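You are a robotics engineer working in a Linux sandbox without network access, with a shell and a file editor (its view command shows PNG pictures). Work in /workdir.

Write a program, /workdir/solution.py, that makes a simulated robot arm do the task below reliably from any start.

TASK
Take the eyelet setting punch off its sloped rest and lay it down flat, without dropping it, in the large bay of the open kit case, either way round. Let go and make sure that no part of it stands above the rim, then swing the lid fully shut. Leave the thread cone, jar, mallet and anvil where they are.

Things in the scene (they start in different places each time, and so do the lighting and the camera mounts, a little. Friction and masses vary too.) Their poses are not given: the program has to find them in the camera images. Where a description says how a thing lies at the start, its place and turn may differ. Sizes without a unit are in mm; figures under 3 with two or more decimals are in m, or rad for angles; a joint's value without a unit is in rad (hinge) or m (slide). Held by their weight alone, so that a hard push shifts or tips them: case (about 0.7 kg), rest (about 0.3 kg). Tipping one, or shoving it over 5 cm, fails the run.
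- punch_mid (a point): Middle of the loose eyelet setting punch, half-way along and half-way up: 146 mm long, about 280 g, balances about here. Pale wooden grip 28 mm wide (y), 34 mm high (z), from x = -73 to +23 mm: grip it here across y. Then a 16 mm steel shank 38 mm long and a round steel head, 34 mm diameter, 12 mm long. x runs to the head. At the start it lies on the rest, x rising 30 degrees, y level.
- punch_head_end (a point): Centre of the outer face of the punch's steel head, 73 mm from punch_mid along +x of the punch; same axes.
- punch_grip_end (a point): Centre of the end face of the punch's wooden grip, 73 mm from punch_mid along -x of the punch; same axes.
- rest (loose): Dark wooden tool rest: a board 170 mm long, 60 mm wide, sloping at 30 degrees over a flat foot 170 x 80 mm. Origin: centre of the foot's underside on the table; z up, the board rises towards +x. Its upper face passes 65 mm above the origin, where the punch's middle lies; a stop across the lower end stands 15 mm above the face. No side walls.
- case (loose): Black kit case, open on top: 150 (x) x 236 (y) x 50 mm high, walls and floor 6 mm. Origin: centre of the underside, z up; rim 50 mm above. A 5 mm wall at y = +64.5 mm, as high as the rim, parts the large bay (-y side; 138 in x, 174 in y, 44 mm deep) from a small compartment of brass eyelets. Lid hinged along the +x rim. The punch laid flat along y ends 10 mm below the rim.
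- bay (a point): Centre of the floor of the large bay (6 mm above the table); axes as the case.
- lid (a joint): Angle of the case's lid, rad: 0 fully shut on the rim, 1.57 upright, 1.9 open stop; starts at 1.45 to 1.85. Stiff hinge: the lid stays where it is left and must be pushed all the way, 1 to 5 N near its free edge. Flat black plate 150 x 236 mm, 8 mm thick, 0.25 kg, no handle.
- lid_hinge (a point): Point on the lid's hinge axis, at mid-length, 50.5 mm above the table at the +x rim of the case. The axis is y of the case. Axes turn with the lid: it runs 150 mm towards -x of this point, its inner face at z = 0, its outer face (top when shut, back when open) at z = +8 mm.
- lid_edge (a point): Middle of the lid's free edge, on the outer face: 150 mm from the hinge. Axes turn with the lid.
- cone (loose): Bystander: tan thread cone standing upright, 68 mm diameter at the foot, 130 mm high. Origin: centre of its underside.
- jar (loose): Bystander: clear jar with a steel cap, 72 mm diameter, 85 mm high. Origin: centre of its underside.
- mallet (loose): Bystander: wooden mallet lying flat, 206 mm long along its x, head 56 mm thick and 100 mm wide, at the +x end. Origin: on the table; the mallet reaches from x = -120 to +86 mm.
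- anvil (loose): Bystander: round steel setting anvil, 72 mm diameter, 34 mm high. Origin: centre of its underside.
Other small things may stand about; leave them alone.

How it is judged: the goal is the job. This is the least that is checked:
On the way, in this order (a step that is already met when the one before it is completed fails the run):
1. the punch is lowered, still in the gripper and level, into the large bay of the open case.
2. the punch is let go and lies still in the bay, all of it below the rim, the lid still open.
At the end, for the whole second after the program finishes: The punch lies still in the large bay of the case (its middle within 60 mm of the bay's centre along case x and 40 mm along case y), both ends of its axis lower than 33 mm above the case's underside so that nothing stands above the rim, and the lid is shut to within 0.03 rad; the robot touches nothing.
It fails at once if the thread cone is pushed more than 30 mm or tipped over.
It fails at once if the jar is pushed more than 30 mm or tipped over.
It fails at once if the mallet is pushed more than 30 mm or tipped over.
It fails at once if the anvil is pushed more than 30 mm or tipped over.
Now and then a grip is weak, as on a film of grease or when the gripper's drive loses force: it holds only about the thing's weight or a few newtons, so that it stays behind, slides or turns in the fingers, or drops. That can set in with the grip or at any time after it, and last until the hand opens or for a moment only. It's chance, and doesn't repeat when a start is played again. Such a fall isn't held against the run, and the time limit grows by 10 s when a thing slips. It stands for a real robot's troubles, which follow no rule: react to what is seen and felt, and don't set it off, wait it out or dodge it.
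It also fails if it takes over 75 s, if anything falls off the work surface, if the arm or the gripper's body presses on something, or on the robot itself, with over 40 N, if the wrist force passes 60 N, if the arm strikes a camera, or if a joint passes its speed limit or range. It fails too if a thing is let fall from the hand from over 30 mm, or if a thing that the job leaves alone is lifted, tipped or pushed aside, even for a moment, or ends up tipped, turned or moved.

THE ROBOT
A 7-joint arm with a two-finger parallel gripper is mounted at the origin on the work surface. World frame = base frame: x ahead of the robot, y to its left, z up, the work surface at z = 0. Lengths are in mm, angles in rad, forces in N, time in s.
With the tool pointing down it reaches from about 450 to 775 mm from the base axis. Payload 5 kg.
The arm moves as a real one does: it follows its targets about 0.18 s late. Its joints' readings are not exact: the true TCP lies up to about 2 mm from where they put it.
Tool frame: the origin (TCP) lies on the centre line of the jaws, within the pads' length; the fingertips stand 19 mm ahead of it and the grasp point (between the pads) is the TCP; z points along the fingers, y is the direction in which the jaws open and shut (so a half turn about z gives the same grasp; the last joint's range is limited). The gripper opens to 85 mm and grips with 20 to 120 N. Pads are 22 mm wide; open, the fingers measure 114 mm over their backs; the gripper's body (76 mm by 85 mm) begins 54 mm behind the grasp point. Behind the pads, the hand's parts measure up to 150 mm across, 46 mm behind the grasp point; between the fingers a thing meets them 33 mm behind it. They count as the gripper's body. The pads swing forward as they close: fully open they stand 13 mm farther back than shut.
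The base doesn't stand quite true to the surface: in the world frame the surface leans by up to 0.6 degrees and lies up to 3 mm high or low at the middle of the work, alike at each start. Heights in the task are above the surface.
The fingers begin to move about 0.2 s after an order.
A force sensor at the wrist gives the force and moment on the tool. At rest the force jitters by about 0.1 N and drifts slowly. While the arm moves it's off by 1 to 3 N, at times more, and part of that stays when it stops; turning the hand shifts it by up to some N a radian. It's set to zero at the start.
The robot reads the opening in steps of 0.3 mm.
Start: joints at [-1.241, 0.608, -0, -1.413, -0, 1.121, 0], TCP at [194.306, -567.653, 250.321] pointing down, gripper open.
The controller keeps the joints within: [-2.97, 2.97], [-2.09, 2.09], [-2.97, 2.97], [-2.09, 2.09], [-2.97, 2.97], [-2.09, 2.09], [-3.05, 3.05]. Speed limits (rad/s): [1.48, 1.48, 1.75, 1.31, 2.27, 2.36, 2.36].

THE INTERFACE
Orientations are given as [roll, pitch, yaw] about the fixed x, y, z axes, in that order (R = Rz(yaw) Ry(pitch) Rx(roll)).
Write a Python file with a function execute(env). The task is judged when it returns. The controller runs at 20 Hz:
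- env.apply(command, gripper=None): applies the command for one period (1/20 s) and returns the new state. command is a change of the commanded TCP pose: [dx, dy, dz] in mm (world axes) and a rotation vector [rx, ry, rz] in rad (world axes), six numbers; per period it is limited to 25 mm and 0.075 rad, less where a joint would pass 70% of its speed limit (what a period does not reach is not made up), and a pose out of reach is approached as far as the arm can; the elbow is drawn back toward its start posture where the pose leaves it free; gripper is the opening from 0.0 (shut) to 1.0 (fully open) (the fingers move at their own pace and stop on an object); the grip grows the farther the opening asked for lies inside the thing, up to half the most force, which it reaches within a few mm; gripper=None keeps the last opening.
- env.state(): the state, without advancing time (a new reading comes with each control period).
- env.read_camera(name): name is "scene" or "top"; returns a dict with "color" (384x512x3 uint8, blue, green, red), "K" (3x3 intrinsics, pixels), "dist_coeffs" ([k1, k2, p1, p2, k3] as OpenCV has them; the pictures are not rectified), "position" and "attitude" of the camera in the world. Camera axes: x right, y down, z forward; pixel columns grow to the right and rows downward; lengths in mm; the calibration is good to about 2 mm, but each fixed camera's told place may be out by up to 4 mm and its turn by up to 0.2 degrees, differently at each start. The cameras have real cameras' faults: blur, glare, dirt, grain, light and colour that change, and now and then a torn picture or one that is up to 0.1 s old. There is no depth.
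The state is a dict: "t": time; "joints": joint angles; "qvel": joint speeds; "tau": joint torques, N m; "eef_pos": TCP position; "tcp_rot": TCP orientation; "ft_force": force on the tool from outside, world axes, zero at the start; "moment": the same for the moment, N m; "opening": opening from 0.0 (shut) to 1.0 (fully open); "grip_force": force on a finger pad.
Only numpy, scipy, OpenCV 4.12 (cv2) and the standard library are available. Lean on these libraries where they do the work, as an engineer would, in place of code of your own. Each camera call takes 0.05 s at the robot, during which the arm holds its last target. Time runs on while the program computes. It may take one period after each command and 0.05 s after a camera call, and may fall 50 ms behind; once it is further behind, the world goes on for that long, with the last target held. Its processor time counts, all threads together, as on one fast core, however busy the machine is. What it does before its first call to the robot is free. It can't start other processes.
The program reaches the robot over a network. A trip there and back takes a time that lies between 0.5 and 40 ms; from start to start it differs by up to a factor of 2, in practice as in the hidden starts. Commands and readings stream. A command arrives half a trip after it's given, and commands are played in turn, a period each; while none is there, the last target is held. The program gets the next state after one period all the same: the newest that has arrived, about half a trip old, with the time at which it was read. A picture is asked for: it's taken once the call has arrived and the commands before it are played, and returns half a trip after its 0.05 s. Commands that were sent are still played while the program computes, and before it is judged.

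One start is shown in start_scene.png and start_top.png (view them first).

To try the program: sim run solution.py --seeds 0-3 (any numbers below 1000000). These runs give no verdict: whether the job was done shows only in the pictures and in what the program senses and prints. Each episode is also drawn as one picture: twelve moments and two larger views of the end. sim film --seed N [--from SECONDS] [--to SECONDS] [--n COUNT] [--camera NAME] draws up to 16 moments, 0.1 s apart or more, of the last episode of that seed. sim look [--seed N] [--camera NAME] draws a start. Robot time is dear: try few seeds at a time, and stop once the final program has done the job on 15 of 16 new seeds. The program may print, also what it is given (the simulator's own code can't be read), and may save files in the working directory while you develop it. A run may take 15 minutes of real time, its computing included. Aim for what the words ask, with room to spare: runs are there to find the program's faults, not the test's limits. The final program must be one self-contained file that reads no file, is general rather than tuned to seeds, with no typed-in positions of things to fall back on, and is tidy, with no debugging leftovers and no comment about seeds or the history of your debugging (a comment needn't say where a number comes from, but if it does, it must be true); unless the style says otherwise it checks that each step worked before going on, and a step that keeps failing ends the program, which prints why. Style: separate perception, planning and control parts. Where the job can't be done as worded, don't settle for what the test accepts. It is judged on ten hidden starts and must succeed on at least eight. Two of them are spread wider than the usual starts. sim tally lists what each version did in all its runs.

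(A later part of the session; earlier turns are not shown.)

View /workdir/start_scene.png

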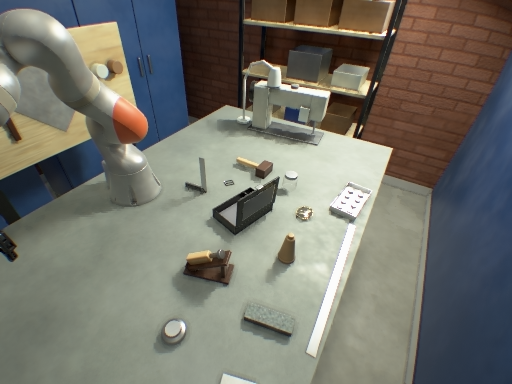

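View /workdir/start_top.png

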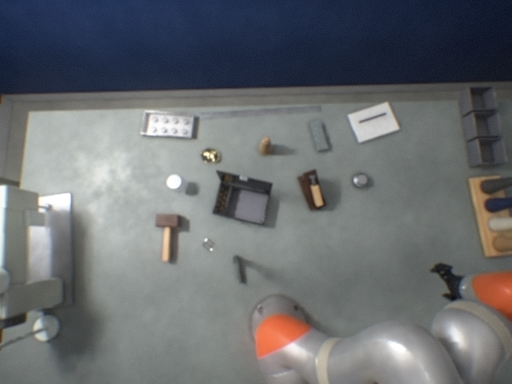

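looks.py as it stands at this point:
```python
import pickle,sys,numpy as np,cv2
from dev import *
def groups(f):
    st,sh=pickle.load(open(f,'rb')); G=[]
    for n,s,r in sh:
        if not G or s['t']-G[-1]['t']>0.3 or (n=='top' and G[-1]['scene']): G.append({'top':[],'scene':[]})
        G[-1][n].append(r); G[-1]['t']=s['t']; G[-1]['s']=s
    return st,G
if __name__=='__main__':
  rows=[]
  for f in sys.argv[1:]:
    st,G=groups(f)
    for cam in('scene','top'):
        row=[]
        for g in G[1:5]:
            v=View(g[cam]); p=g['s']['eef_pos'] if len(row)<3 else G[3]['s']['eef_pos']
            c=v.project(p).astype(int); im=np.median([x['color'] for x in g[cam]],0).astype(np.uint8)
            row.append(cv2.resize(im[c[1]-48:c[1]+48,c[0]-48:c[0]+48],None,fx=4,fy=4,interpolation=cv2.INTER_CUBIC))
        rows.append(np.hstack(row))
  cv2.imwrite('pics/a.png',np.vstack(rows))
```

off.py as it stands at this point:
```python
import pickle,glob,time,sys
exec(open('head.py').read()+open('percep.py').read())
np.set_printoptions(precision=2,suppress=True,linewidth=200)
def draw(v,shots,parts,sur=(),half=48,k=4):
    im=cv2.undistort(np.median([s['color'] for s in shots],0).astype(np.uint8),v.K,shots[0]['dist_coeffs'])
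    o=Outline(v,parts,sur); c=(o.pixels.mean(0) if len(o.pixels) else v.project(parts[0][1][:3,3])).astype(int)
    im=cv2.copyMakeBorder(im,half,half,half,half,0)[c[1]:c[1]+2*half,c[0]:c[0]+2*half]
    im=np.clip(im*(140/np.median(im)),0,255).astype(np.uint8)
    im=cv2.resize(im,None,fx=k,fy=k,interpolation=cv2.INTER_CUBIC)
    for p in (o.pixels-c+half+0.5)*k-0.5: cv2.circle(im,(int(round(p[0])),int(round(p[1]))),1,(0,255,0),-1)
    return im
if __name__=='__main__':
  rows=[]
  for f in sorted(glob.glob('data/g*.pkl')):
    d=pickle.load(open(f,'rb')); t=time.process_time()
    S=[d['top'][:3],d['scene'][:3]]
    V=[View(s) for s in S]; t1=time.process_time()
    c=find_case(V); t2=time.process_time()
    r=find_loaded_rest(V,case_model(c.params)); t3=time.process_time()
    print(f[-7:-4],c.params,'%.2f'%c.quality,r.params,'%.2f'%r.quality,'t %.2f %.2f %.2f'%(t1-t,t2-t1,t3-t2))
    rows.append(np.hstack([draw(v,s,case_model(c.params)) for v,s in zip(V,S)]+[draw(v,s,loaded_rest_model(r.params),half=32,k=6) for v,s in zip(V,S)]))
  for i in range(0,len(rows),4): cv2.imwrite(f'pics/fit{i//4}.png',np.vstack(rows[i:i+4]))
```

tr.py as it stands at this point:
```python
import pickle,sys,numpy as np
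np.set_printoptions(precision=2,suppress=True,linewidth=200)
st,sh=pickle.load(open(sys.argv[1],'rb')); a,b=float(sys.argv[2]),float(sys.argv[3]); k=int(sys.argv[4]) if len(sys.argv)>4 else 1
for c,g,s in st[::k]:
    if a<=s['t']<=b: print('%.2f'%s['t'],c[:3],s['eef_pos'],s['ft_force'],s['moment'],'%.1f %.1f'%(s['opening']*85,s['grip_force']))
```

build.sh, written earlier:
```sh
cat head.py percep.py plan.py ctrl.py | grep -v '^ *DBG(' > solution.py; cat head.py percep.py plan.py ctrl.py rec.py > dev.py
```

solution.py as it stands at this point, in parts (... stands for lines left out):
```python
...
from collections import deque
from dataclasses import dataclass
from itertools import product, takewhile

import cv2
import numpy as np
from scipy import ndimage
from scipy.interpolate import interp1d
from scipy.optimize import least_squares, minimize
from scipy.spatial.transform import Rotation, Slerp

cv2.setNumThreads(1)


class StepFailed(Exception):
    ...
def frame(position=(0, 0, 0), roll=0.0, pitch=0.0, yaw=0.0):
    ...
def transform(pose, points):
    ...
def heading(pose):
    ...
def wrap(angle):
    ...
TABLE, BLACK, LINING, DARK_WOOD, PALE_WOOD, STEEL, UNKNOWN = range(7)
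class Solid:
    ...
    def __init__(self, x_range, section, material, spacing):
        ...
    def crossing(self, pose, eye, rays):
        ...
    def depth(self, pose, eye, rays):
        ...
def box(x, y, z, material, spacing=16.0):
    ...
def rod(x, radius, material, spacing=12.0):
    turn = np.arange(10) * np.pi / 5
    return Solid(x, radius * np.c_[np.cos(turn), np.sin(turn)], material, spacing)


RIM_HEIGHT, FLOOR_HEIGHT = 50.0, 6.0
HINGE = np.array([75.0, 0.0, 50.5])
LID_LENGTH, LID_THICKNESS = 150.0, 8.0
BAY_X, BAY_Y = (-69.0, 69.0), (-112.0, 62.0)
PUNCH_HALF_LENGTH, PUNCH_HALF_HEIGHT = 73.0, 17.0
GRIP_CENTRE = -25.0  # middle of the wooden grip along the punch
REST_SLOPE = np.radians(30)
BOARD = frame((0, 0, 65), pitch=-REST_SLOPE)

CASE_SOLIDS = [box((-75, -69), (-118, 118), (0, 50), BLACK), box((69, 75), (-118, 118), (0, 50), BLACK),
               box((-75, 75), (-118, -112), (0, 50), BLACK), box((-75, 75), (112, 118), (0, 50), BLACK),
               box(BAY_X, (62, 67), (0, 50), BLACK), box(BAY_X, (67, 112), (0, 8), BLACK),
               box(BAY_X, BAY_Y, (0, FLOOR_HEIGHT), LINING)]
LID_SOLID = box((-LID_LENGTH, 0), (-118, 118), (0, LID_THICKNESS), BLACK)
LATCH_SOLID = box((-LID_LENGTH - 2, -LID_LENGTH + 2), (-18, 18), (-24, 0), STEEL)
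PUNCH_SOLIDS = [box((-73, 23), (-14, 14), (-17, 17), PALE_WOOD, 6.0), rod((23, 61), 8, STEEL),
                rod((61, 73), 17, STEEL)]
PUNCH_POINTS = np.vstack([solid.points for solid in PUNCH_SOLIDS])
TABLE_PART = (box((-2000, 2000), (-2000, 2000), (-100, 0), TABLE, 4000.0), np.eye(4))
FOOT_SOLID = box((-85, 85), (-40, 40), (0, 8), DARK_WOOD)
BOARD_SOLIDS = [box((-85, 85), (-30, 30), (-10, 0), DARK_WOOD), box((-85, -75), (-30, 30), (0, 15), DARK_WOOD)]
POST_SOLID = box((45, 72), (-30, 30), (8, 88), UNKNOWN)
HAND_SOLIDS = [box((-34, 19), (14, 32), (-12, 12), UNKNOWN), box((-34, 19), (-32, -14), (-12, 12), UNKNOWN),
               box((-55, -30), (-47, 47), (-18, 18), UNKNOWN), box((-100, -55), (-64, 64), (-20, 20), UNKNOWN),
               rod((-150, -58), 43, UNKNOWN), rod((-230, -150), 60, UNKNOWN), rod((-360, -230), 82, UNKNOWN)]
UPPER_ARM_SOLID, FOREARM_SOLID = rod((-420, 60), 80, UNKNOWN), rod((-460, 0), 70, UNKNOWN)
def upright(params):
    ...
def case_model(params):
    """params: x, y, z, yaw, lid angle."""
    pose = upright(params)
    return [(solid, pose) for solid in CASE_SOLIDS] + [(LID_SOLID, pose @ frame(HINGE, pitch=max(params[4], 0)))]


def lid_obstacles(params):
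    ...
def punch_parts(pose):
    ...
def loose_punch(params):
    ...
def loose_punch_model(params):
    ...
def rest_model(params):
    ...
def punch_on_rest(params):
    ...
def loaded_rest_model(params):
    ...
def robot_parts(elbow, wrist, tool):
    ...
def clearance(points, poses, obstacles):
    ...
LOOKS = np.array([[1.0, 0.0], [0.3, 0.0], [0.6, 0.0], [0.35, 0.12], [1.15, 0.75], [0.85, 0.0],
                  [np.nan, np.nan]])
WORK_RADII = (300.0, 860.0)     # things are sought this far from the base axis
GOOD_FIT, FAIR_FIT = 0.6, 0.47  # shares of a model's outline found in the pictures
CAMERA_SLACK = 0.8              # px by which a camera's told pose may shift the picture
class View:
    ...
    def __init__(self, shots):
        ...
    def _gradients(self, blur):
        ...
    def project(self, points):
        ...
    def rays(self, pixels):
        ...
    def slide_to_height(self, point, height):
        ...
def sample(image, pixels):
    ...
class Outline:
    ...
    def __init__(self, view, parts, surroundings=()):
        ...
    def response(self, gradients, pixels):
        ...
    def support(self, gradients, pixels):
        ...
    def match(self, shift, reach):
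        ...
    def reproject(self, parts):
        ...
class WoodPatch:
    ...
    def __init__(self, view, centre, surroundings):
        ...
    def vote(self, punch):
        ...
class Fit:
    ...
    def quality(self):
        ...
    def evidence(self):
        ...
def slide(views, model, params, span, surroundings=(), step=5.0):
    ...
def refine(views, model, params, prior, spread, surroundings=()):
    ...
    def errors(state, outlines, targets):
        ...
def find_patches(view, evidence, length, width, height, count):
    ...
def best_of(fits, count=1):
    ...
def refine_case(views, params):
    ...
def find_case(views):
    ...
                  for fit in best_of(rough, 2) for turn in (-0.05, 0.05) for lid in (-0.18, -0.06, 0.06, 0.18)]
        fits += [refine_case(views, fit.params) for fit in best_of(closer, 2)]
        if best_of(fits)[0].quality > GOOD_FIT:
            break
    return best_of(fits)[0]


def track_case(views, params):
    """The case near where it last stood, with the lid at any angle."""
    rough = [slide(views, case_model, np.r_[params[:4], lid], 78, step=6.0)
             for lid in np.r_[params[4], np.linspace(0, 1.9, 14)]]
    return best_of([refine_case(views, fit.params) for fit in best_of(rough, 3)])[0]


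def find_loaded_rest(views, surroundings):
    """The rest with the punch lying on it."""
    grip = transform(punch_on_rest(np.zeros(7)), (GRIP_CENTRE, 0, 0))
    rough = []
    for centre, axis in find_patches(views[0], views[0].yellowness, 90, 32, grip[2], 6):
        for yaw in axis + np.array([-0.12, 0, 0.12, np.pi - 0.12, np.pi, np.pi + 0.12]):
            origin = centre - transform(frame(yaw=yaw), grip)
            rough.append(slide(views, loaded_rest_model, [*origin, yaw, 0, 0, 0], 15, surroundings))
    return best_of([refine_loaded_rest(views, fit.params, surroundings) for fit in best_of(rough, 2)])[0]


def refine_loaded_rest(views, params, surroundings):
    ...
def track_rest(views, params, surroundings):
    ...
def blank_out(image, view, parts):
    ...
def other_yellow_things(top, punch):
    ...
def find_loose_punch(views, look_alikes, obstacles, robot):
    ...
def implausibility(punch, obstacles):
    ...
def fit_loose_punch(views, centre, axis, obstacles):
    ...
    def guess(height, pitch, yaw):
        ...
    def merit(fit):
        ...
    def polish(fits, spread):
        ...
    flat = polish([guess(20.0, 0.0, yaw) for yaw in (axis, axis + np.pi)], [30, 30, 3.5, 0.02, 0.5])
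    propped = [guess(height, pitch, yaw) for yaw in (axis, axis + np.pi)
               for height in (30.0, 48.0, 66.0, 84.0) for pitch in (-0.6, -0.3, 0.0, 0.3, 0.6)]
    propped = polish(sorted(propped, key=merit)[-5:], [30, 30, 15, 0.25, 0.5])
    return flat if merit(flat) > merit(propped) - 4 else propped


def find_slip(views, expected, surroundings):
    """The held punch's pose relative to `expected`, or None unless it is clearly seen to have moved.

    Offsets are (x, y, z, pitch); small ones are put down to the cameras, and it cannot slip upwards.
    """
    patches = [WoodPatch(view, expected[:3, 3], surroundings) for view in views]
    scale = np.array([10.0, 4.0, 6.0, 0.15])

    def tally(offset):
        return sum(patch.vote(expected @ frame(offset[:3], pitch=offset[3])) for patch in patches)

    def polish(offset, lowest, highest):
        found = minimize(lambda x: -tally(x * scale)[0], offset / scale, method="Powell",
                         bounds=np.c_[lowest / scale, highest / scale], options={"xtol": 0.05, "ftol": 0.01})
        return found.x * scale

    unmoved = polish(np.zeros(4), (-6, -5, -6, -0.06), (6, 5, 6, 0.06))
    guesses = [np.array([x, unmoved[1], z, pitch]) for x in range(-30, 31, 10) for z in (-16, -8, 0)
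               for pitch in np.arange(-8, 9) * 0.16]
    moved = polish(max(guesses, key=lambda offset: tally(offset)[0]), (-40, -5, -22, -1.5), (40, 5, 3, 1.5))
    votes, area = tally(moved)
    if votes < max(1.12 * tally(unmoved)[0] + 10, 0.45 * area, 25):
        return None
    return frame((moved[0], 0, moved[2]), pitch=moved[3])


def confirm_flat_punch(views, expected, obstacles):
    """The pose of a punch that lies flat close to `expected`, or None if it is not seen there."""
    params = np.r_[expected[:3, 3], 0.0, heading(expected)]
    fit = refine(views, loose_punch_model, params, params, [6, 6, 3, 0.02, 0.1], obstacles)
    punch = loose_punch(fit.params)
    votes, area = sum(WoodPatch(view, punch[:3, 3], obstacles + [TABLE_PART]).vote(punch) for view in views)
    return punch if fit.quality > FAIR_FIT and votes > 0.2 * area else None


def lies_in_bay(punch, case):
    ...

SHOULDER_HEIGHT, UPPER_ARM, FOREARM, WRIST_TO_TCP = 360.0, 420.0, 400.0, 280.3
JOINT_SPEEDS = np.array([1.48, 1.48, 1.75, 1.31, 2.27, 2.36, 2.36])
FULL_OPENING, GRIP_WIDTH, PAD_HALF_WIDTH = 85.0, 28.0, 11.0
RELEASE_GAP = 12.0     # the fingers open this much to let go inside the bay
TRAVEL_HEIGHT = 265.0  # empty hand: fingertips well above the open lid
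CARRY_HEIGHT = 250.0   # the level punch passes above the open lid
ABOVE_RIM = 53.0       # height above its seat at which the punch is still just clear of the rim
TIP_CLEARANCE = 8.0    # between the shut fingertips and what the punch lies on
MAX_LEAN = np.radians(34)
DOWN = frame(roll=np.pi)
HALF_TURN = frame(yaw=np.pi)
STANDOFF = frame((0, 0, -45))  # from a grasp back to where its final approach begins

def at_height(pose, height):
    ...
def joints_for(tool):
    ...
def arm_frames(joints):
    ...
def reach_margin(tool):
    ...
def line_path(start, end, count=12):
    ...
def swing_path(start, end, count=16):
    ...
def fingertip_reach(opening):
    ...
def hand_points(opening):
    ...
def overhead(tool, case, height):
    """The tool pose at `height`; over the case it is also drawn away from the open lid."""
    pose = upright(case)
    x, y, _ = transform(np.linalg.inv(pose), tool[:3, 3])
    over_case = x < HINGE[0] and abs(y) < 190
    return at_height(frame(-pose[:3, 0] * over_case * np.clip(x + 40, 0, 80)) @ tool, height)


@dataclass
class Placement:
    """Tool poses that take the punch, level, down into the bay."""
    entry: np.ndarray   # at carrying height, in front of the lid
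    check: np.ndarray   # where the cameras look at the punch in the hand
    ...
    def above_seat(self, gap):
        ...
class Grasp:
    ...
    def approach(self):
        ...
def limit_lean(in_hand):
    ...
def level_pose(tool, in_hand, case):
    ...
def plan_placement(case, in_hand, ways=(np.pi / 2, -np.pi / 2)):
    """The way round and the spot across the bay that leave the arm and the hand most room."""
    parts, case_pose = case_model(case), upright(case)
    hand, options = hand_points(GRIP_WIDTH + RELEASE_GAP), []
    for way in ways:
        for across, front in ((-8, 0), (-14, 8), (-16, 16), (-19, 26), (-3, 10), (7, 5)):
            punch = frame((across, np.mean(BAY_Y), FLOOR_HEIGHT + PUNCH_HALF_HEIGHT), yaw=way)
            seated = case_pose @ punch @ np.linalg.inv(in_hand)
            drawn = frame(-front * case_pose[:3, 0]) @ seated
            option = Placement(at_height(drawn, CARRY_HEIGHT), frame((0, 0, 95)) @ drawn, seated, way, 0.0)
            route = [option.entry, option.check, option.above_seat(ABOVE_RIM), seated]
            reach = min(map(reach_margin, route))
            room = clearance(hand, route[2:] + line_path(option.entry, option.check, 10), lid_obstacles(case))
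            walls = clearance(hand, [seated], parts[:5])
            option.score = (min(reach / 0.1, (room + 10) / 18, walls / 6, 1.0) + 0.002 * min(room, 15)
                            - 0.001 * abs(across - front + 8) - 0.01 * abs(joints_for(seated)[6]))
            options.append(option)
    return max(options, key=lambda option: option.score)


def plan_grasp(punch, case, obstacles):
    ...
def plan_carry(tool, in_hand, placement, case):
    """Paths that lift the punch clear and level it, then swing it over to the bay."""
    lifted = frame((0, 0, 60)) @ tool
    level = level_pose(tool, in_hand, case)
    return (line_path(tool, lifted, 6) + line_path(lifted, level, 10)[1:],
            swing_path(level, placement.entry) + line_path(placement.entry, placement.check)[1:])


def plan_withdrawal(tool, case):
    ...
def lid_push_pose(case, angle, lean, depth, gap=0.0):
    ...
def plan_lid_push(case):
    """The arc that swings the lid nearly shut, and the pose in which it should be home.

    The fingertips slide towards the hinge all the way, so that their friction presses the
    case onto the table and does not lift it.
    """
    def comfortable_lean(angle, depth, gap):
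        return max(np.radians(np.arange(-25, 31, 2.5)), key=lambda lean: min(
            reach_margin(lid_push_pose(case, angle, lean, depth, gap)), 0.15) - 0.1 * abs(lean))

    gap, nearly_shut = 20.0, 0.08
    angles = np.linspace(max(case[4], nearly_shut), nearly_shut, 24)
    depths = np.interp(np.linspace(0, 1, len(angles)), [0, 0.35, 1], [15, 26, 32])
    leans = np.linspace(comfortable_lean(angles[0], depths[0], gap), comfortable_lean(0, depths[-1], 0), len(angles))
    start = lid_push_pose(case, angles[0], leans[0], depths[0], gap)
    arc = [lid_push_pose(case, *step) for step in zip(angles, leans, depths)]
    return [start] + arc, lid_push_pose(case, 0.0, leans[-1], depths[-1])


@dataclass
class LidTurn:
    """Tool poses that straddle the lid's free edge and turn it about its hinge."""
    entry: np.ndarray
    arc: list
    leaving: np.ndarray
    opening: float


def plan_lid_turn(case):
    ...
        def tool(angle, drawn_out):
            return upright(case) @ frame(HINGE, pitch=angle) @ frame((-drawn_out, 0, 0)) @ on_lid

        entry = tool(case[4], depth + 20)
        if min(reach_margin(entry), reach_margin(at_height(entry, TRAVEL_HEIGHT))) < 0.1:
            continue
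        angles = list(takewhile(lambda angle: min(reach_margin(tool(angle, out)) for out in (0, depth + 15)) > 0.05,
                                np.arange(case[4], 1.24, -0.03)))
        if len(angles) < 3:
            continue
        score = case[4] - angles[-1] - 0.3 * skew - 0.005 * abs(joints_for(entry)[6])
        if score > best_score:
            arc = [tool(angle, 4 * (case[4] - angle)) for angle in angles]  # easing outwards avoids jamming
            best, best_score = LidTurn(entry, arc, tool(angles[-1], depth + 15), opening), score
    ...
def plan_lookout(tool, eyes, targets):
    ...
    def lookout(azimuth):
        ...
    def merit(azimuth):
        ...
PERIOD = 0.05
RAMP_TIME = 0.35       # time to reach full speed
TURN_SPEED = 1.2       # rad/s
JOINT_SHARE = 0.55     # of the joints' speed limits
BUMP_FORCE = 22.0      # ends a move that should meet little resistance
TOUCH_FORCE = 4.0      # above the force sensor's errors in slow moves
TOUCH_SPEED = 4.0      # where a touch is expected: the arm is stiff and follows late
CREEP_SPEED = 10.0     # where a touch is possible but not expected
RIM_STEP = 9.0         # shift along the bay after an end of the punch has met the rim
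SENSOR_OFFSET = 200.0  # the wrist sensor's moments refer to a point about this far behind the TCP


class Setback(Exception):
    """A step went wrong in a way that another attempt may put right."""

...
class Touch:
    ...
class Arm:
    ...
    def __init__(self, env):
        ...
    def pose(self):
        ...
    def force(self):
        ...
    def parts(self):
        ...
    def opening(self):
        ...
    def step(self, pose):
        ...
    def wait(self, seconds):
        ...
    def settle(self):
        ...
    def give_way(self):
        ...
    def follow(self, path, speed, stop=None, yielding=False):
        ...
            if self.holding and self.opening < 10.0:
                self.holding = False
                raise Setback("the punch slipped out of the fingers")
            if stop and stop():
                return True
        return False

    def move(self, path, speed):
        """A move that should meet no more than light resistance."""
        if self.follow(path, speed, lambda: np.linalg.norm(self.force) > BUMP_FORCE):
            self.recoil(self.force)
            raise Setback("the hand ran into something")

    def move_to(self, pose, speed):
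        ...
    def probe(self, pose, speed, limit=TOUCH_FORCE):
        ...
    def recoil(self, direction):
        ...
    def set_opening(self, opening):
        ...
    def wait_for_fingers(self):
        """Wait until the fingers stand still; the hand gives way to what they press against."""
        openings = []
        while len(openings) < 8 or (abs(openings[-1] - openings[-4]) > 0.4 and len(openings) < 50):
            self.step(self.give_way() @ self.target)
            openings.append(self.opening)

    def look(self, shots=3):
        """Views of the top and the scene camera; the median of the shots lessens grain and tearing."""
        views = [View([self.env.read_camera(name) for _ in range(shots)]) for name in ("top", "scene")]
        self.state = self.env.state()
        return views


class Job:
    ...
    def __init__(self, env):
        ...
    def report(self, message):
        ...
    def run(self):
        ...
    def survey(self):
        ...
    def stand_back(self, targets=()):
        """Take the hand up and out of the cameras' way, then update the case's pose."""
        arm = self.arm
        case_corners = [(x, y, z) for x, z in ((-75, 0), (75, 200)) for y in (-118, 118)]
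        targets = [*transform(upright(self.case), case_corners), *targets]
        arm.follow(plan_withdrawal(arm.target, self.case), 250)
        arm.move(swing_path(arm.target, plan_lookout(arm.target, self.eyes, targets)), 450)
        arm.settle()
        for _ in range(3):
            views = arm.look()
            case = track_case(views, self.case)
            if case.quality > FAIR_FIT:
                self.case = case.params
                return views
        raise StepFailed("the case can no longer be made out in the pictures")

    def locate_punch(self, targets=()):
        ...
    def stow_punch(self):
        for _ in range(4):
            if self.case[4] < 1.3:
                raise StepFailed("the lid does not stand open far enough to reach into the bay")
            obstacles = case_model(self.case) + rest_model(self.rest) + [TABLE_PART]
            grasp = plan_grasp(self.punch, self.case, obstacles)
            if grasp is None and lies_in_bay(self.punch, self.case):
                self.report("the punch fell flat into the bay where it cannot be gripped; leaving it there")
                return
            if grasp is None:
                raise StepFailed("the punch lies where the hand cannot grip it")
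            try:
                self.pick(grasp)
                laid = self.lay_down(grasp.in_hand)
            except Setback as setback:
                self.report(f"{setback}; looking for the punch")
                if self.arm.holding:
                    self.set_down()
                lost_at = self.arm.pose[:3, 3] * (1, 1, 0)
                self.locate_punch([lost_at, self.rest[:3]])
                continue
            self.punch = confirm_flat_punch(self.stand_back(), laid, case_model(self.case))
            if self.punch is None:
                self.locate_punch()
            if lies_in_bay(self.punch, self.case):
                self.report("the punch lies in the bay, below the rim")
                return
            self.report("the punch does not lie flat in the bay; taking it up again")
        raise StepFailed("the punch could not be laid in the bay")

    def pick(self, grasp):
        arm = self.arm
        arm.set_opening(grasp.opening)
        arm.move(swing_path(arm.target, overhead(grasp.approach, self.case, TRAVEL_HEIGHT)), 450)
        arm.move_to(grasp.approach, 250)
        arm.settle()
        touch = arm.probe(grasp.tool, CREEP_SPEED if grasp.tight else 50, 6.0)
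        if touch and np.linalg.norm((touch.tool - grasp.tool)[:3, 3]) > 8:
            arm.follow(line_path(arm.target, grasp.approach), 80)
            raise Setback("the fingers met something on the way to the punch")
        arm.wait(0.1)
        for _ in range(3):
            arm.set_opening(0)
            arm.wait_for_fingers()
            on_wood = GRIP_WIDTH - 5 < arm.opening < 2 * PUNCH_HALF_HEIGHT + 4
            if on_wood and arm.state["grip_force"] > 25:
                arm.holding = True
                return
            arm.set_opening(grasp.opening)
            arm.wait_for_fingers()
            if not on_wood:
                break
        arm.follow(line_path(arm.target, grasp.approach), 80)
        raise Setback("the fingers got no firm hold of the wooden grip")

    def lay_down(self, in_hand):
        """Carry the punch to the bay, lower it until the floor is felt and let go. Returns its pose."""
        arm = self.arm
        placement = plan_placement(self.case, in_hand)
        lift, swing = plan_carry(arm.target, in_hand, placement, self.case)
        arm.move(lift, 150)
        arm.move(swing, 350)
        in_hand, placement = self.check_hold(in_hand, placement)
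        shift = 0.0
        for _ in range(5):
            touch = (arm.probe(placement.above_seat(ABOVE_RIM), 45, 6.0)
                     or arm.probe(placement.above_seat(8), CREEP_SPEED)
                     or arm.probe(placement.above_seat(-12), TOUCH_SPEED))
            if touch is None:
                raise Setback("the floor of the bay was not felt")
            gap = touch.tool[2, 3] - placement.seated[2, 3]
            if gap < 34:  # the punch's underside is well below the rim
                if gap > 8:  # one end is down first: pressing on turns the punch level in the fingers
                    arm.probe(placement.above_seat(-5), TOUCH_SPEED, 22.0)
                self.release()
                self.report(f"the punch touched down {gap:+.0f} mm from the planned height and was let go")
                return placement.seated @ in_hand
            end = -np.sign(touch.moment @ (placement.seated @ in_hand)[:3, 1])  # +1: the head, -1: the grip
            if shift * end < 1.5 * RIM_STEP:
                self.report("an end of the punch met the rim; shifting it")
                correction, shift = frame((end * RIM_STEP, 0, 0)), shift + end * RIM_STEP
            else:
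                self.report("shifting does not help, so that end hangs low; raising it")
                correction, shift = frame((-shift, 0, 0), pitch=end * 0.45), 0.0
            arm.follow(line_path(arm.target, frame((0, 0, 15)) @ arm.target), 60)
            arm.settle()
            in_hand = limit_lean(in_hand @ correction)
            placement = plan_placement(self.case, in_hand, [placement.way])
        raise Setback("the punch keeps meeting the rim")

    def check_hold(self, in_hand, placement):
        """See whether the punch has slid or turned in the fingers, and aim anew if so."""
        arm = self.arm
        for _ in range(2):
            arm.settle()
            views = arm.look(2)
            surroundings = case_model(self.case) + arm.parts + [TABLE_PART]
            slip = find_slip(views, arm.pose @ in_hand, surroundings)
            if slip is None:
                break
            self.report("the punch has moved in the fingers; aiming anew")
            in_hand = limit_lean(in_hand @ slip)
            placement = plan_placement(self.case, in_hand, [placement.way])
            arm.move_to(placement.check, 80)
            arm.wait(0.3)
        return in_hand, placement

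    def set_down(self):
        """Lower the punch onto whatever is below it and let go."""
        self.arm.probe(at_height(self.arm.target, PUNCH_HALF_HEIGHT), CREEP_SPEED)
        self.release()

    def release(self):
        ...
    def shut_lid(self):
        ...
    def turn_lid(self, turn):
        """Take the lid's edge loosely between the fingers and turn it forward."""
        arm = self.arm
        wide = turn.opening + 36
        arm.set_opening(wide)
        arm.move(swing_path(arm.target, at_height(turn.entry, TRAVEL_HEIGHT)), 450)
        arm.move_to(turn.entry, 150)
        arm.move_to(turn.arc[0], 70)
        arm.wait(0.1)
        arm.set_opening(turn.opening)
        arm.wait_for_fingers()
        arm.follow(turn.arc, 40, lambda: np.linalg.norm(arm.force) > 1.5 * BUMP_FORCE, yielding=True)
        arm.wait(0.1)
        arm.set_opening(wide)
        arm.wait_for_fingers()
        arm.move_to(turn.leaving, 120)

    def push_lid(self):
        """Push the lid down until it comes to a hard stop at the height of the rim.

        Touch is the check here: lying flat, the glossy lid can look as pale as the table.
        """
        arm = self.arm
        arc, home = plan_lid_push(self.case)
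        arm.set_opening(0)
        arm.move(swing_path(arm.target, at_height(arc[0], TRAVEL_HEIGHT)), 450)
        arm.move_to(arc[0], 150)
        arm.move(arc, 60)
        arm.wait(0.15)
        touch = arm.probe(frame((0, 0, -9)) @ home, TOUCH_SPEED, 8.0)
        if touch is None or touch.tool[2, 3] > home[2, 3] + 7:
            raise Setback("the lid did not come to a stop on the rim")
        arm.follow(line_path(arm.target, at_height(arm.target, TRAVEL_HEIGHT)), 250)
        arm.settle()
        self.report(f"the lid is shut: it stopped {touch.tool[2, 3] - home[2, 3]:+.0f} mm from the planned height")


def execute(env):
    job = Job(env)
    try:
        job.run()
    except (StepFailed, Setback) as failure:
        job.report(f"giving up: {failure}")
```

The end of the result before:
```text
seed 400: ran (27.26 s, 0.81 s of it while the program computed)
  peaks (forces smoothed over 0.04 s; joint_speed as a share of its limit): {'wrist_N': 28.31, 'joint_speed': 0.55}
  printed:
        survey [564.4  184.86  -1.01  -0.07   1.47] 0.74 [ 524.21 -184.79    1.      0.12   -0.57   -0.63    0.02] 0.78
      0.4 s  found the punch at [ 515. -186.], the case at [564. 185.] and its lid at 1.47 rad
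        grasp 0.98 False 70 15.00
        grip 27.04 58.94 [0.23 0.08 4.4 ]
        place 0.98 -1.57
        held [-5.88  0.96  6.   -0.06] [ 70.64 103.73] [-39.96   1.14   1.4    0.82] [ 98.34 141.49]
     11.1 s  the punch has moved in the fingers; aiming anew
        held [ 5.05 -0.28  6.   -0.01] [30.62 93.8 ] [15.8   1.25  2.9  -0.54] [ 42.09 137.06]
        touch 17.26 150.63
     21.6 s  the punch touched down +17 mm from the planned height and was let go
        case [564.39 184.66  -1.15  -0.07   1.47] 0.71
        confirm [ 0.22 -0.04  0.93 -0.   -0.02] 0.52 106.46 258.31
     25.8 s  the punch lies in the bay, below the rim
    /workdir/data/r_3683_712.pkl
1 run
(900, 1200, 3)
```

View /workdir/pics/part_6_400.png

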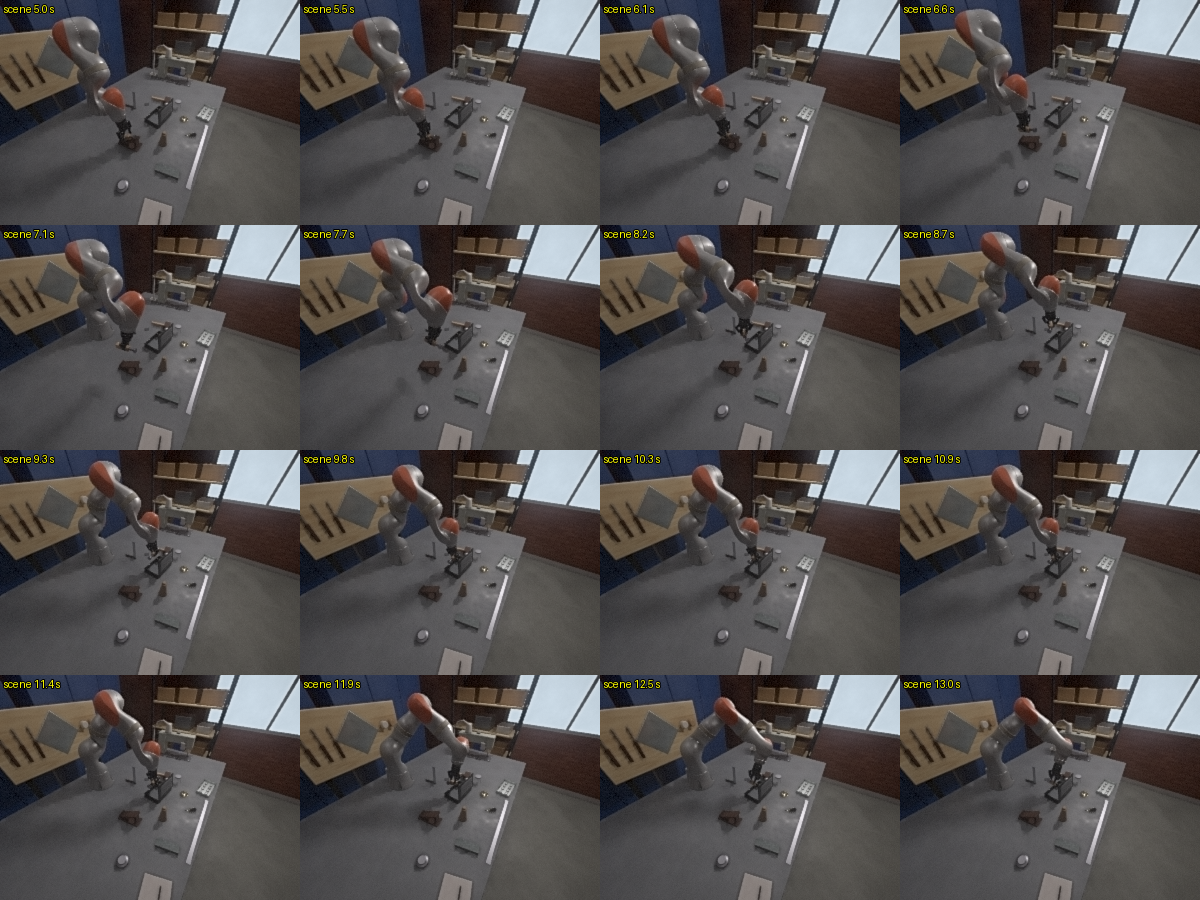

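```bash
cd /workdir; cat > t8.py <<'E'
from looks import *
import off,dev
np.set_printoptions(precision=2,suppress=True,linewidth=200)
rows=[]
for f in sys.argv[1:]:
    st,G=groups(f); V=lambda g:[View(g['top']),View(g['scene'])]
    v=V(G[0]); c=find_case(v).params; r=find_loaded_rest(v,case_model(c)).params; la=other_yellow_things(v[0],punch_on_rest(r))
    g=[g for g in G[1:] if len(g['top'])==3][0]
    v=V(g); k=track_case(v,c).params; ob=case_model(k)+rest_model(r); p=find_loose_punch(v,la,ob,robot_parts(*arm_frames(g['s']['joints'])))
    print(f,p.params,p.quality,lies_in_bay(loose_punch(p.params),k),transform(np.linalg.inv(upright(k))@loose_punch(p.params),[(-73,0,0),(73,0,0)]).ravel())
    rows.append(np.hstack([off.draw(vv,g[n],loose_punch_model(p.params),ob,half=28,k=7) for vv,n in zip(v,('top','scene'))]))
cv2.imwrite('pics/a.png',np.vstack(rows))
E
python3 t8.py data/r_3683_712.pkl data/r_3447_856.pkl data/r_3466_1054.pkl;  python3 tr.py data/r_3683_712.pkl 18 22 4
```

View /workdir/pics/a.png

```text
data/r_3683_712.pkl [545.01 138.05  44.11  -0.37   4.68] 0.7834079127345505 False [ -18.58   20.19   19.02  -13.41 -115.96   71.5 ]
data/r_3447_856.pkl [ 503.3  -296.89   45.34    0.35    1.3 ] 0.8320393521916278 False [  -2.97 -106.84   71.07  -11.08   29.93   20.63]
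data/r_3466_1054.pkl [379.42 193.76  18.51  -0.     5.06] 0.759102716325893 True [ -8.42  57.18  20.14  -2.68 -88.71  20.49]
18.18 [ 0.    0.   -0.49] [542.3  143.35  86.32] [-0.29 -0.98 -2.5 ] [ 0.89 -0.05  0.01] 27.0 56.5
18.38 [ 0.    0.   -0.49] [542.3  143.35  84.34] [-0.5  -0.84 -3.34] [ 0.88 -0.05  0.01] 27.0 56.5
18.58 [ 0.    0.   -0.49] [542.3  143.35  82.36] [ 0.05 -0.54 -2.42] [ 0.9  -0.05  0.  ] 27.0 56.5
18.78 [ 0.    0.   -0.49] [542.3  143.35  80.39] [ 0.21 -0.49 -2.94] [ 0.9  -0.05  0.01] 27.0 56.5
18.98 [ 0.    0.   -0.49] [542.3  143.35  78.4 ] [-0.09 -0.74 -2.42] [ 0.89 -0.06  0.  ] 27.0 56.5
19.18 [ 0.    0.   -0.49] [542.3  143.36  76.43] [-0.4  -0.34 -3.14] [ 0.89 -0.06  0.01] 27.0 56.5
19.38 [ 0.    0.   -0.49] [542.31 143.31  74.5 ] [-0.57 -1.4   0.81] [ 0.46 -0.02  0.  ] 27.0 56.5
19.58 [-0.03 -0.02  2.44] [542.36 143.26  72.69] [-0.87 -1.86  9.15] [-0.18  0.22 -0.05] 26.8 60.6
19.78 [0. 0. 0.] [542.32 143.36  73.17] [-0.34 -0.05 -0.83] [ 0.87  0.   -0.01] 26.8 59.9
19.98 [ 0.    0.   -0.07] [542.27 143.34  73.47] [-0.35 -0.42 -2.61] [ 0.89 -0.05  0.  ] 26.8 59.6
20.18 [ 0.   0.  -0.2] [542.27 143.33  73.31] [-0.12 -0.46 -2.02] [ 0.85 -0.05  0.  ] 26.8 59.6
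20.38 [ 0.   0.  -0.2] [542.32 143.25  72.86] [-1.1 -1.3  4.7] [ 0.16  0.13 -0.04] 26.8 60.1
20.58 [ 0.   0.  -0.2] [542.36 143.06  72.42] [-2.39 -2.54 14.75] [-0.87  0.52 -0.13] 26.8 61.2
20.78 [ 0.   0.  -0.2] [542.41 142.86  72.  ] [-4.22 -4.03 26.19] [-2.    0.96 -0.24] 26.8 62.4
20.98 [0. 0. 0.] [542.42 142.89  72.35] [-3.37 -0.33 14.28] [-0.29  0.8  -0.23] 26.8 61.6
21.18 [0. 0. 0.] [542.4  142.95  72.69] [-2.5   0.96  7.21] [ 0.52  0.52 -0.16] 26.8 60.8
21.38 [0. 0. 0.] [542.42 142.88  72.62] [-0.32 -0.41  0.47] [ 0.58 -0.03  0.  ] 37.5 0.0
21.58 [0. 0. 0.] [542.41 142.86  72.6 ] [-0.32 -0.38  0.38] [ 0.59 -0.03  0.01] 39.9 0.0
21.78 [-0.24  0.02  7.55] [542.34 142.85  73.8 ] [-0.24 -0.63 -0.94] [ 0.61 -0.03  0.01] 39.9 0.0
21.98 [-1.41  0.1  12.02] [541.02 142.94  93.98] [ 0.53 -0.52 -1.37] [ 0.62 -0.05  0.01] 39.9 0.0
```

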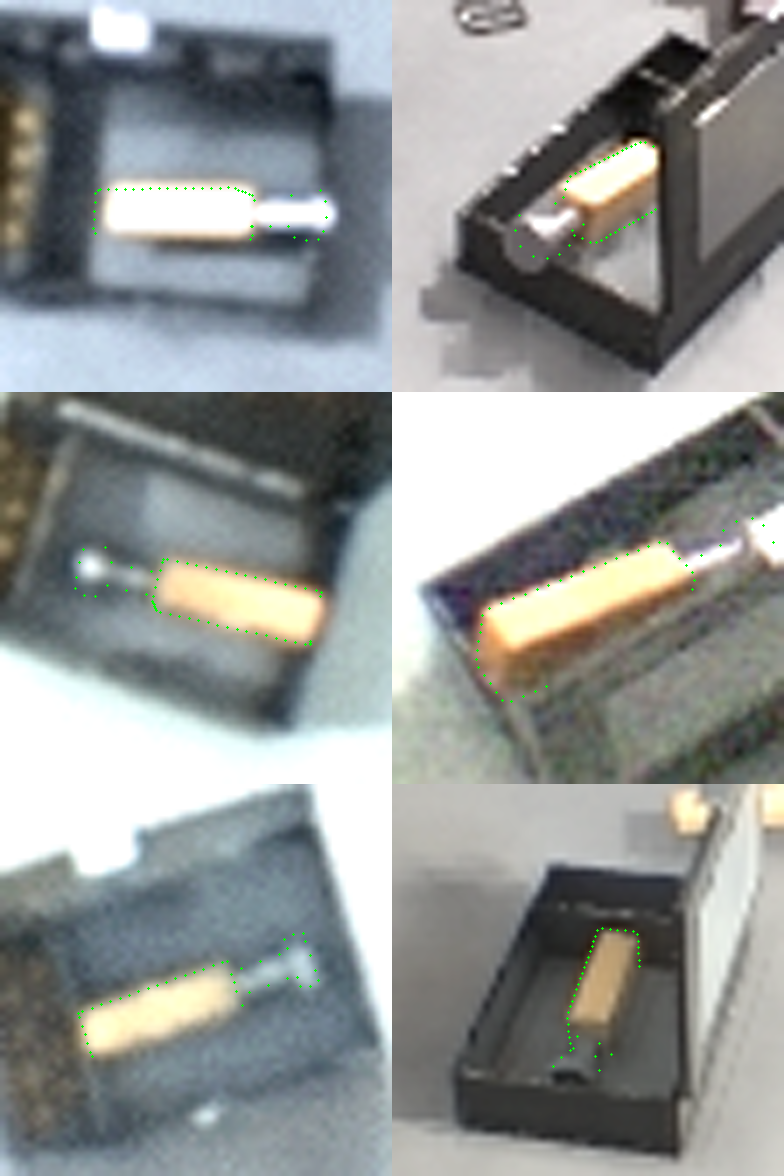

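```bash
cd /workdir; python3 - <<'E'
def rep(s,a,b):
    assert a in s,a
    return s.replace(a,b)
def cut(s,a,b,new=''):
    i,j=s.index(a),s.index(b); return s[:i]+new+s[j:]
p=open('percep.py').read()
p=cut(p,"def find_slip","def confirm_flat_punch")
p=cut(p,"def track_case","def find_loaded_rest",'''def track_case(views, params):
    """The case near where it last stood, its lid no more shut than it was left."""
    lids = np.arange(params[4] - 0.1, LID_STOP + 0.05, 0.1)
    rough = [slide(views, case_model, np.r_[params[:4], lid], 48, step=6.0) for lid in lids]
    return best_of([refine_case(views, fit.params) for fit in best_of(rough, 3)])[0]


''')
p=rep(p,"LID_LENGTH, LID_THICKNESS = 150.0, 8.0","LID_LENGTH, LID_THICKNESS, LID_STOP = 150.0, 8.0, 1.9")
p=rep(p,"pitch=max(params[4], 0)","pitch=params[4]")
open('percep.py','w').write(p)
pl=open('plan.py').read()
pl=rep(pl,"    check: np.ndarray   # where the cameras look at the punch in the hand","    hover: np.ndarray   # below the lid's edge, above the rim")
pl=pl.replace("option.check","option.hover").replace("placement.check","placement.hover")
pl=rep(pl,"ABOVE_RIM = 53.0       # height above its seat at which the punch is still just clear of the rim","SAFE_GAP = 66.0        # this high above its seat the punch is clear of rim and floor, even if it has turned")
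pl=pl.replace("ABOVE_RIM","SAFE_GAP")
pl=rep(pl,"    leaving: np.ndarray\n    opening: float\n","    leaving: np.ndarray\n    opening: float\n    angle: float  # at which the lid is left\n")
pl=rep(pl,"LidTurn(entry, arc, tool(angles[-1], depth + 15), opening), score","LidTurn(entry, arc, tool(angles[-1], depth + 15), opening, angles[-1]), score")
pl=rep(pl,"np.linspace(max(case[4], nearly_shut), nearly_shut, 24)","np.linspace(case[4], nearly_shut, 24)")
pl=rep(pl,"gap, nearly_shut = 20.0, 0.08","gap, nearly_shut = 25.0, 0.08")
open('plan.py','w').write(pl)
c=open('ctrl.py').read()
c=cut(c,"    def check_hold","    def set_down")
c=rep(c,"        in_hand, placement = self.check_hold(in_hand, placement)\n","        arm.settle()\n").replace("ABOVE_RIM","SAFE_GAP")
c=rep(c,'''        """Carry the punch to the bay, lower it until the floor is felt and let go. Returns its pose."""''','''        """Carry the punch to the bay, lower it until the floor is felt and let go.

        An early touch shows that it has slid or turned in the fingers, and the moment shows at
        which end. Returns the punch's pose if it touched down as planned, otherwise None.
        """''')
c=rep(c,"                return placement.seated @ in_hand\n","                return placement.seated @ in_hand if gap <= SEAT_TOLERANCE else None\n")
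c=rep(c,"if gap > 8:  # one end is down first: pressing on turns the punch level in the fingers","if gap > SEAT_TOLERANCE:  # if one end is down first, pressing on turns the punch level")
c=rep(c,"above_seat(8)","above_seat(SEAT_TOLERANCE)")
c=rep(c,"RIM_STEP = 9.0","SEAT_TOLERANCE = 8.0   # on the height at which the floor of the bay is felt\nRIM_STEP = 9.0")
c=rep(c,'''            self.punch = confirm_flat_punch(self.stand_back(), laid, case_model(self.case))
''','''            self.punch = None if laid is None else confirm_flat_punch(self.stand_back(), laid, case_model(self.case))
''')
c=rep(c,'''        arm.set_opening(wide)
        arm.wait_for_fingers()
        arm.move_to(turn.leaving''','''        self.case[4] = turn.angle
        arm.set_opening(wide)
        arm.wait_for_fingers()
        arm.move_to(turn.leaving''')
i=c.index("        arm.move(arc, 60)"); j=c.index("def execute")
c=c[:i]+'''        blocked = arm.follow(arc, 60, arm.bumped)
        if blocked:
            arm.recoil(arm.force)
        else:
            arm.wait(0.15)
            touch = arm.probe(frame((0, 0, -9)) @ home, TOUCH_SPEED, 8.0)
            if touch is None:
                raise Setback("the lid was not felt to stop on the rim")
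            gap = touch.tool[2, 3] - home[2, 3]
            blocked = gap > SEAT_TOLERANCE
        arm.follow(line_path(arm.target, at_height(arm.target, TRAVEL_HEIGHT)), 250)
        arm.settle()
        if blocked:
            raise StepFailed("something keeps the lid from shutting")
        self.report(f"the lid is shut: it stopped {gap:+.0f} mm from the planned height")


'''+c[j:]
c=rep(c,'''    def move(self, path, speed):''','''    def bumped(self):
        return np.linalg.norm(self.force) > BUMP_FORCE

    def move(self, path, speed):''')
c=rep(c,"self.follow(path, speed, lambda: np.linalg.norm(self.force) > BUMP_FORCE)","self.follow(path, speed, self.bumped)")
c=rep(c,"# on the height at which the floor of the bay is felt","# on the height at which the punch meets the floor and the lid the rim")
c=rep(c,"    def look(self, shots=3):","    def look(self):").replace("for _ in range(shots)]","for _ in range(3)]").replace("the median of the shots","the median of three shots")
open('ctrl.py','w').write(c)
E
sed -i 's/import least_squares, minimize/import least_squares/' head.py; sh build.sh; awk 'length>120{print FILENAME":"FNR": "length}' solution.py
cat > t9.py <<'E'
from looks import *
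np.set_printoptions(precision=2,suppress=True,linewidth=200)
for f in ('data/r_3705_964.pkl',):
    st,G=groups(f); V=lambda g:[View(g['top']),View(g['scene'])]
    c=find_case(V(G[0])).params; c[4]=1.26; k=track_case(V(G[-1]),c); print(k.params,k.quality)
E
python3 t9.py
cat > inject2.py <<'E'

_lay=Job.lay_down
def lay(self,ih):
    if not hasattr(self,'done'):
        self.done=1; off={3447:[-14,0,3,-.33],3466:[0,0,3,.7]}[int(self.eyes[1][0]*10) if 0 else int(self.eyes[0][0]*10)]
        print('    inject',off); ih=ih@frame(off[:3],pitch=off[3])
    return _lay(self,ih)
Job.lay_down=lay
E
cat dev.py inject2.py > wrong.py; sim run wrong.py --seeds 0-1 | grep -v drawn; sim run solution.py --seeds 400 | grep -v drawn;  sim run solution.py --seeds 405 | grep -v drawn
```

```text
[494.7  189.41  -0.5    0.28   1.04] 0.620467730688128
seed 0: ran (49.88 s, 0.88 s of it while the program computed)
  peaks (forces smoothed over 0.04 s; joint_speed as a share of its limit): {'wrist_N': 27.94, 'joint_speed': 0.55}
  printed:
        survey [ 522.96 -263.46   -0.34   -0.34    1.79] 0.75 [547.21 189.09   0.39   0.08   0.53   5.01  -0.01] 0.60
      0.4 s  found the punch at [539. 193.], the case at [ 523. -263.] and its lid at 1.79 rad
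        grasp 0.98 False 70 15.00
        grip 26.77 58.41 [-3.32 -1.18  8.41]
        inject [-14, 0, 3, -0.33]
        place 1.02 -1.57
        touch 33.66 -166.06
     24.7 s  the punch touched down +34 mm from the planned height and was let go
        case [ 522.86 -263.06   -0.3    -0.34    1.79] 0.72
        punch [ 503.26 -297.28   21.46   -0.      4.42] 0.93 [ -7.22 -38.77  21.76]
        rest [547.21 189.09   0.39   0.08] [ 503.26 -297.28   21.46]
     28.6 s  the punch lies in the bay, below the rim
        fork 8.50 8.57 1.07 [ 1.9  -0.62 -0.5 ]
        case [ 517.81 -261.85    0.13   -0.34    1.28] 0.65
     39.2 s  the lid is seen at 1.28 rad, the case at [ 518. -262.]
     48.6 s  the lid is shut: it stopped +2 mm from the planned height
    /workdir/data/r_3447_856.pkl
seed 1: ran (62.78 s, 0.99 s of it while the program computed)
  peaks (forces smoothed over 0.04 s; joint_speed as a share of its limit): {'wrist_N': 35.6, 'joint_speed': 0.54}
  printed:
        survey [380.06 210.26  -1.89   0.31   1.57] 0.81 [ 560.46 -143.29   -1.89    0.35    1.27    3.04    0.01] 0.84
      0.4 s  found the punch at [ 552. -143.], the case at [380. 210.] and its lid at 1.57 rad
        grasp 0.94 False 70 25.00
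        grip 27.04 58.70 [-1.18  0.13  8.94]
        inject [0, 0, 3, 0.7]
        place 0.57 -1.57
        touch 43.03 291.63
     15.4 s  an end of the punch met the rim; shifting it
        touch 43.05 442.68
     19.8 s  an end of the punch met the rim; shifting it
        touch 43.47 154.31
     24.1 s  shifting does not help, so that end hangs low; raising it
        touch 17.24 248.34
     36.9 s  the punch touched down +17 mm from the planned height and was let go
        case [379.91 210.35  -1.86   0.31   1.57] 0.74
        punch [395.31 195.43  18.72  -0.     5.06] 0.73 [ 10.13 -18.9   20.58]
        rest [ 560.46 -143.29   -1.89    0.35] [395.31 195.43  18.72]
     41.4 s  the punch lies in the bay, below the rim
        fork 8.50 8.57 0.96 [1.46 1.68 0.05]
        case [377.46 209.22  -1.44   0.32   1.35] 0.61
     51.5 s  the lid is seen at 1.35 rad, the case at [377. 209.]
     61.5 s  the lid is shut: it stopped -1 mm from the planned height
    /workdir/data/r_3466_1054.pkl
2 run
seed 400: ran (37.33 s, 0.49 s of it while the program computed)
  peaks (forces smoothed over 0.04 s; joint_speed as a share of its limit): {'wrist_N': 14.47, 'joint_speed': 0.56}
  printed:
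      0.4 s  found the punch at [ 515. -186.], the case at [564. 185.] and its lid at 1.47 rad
     21.7 s  the punch touched down -1 mm from the planned height and was let go
     25.5 s  the punch lies in the bay, below the rim
     36.0 s  the lid is shut: it stopped -0 mm from the planned height
1 run
seed 405: stopped at 36.84 s: the force at the wrist passed 60 N (36.84 s, 0.68 s of it while the program computed)
  peaks (forces smoothed over 0.04 s; joint_speed as a share of its limit): {'wrist_N': 62.0, 'joint_speed': 0.53}
  printed:
      0.4 s  found the punch at [ 559. -144.], the case at [505. 194.] and its lid at 1.77 rad
     21.7 s  the punch touched down -1 mm from the planned height and was let go
     24.7 s  the punch lies in the bay, below the rim
     34.6 s  the lid is seen at 1.04 rad, the case at [495. 190.]
1 run
```

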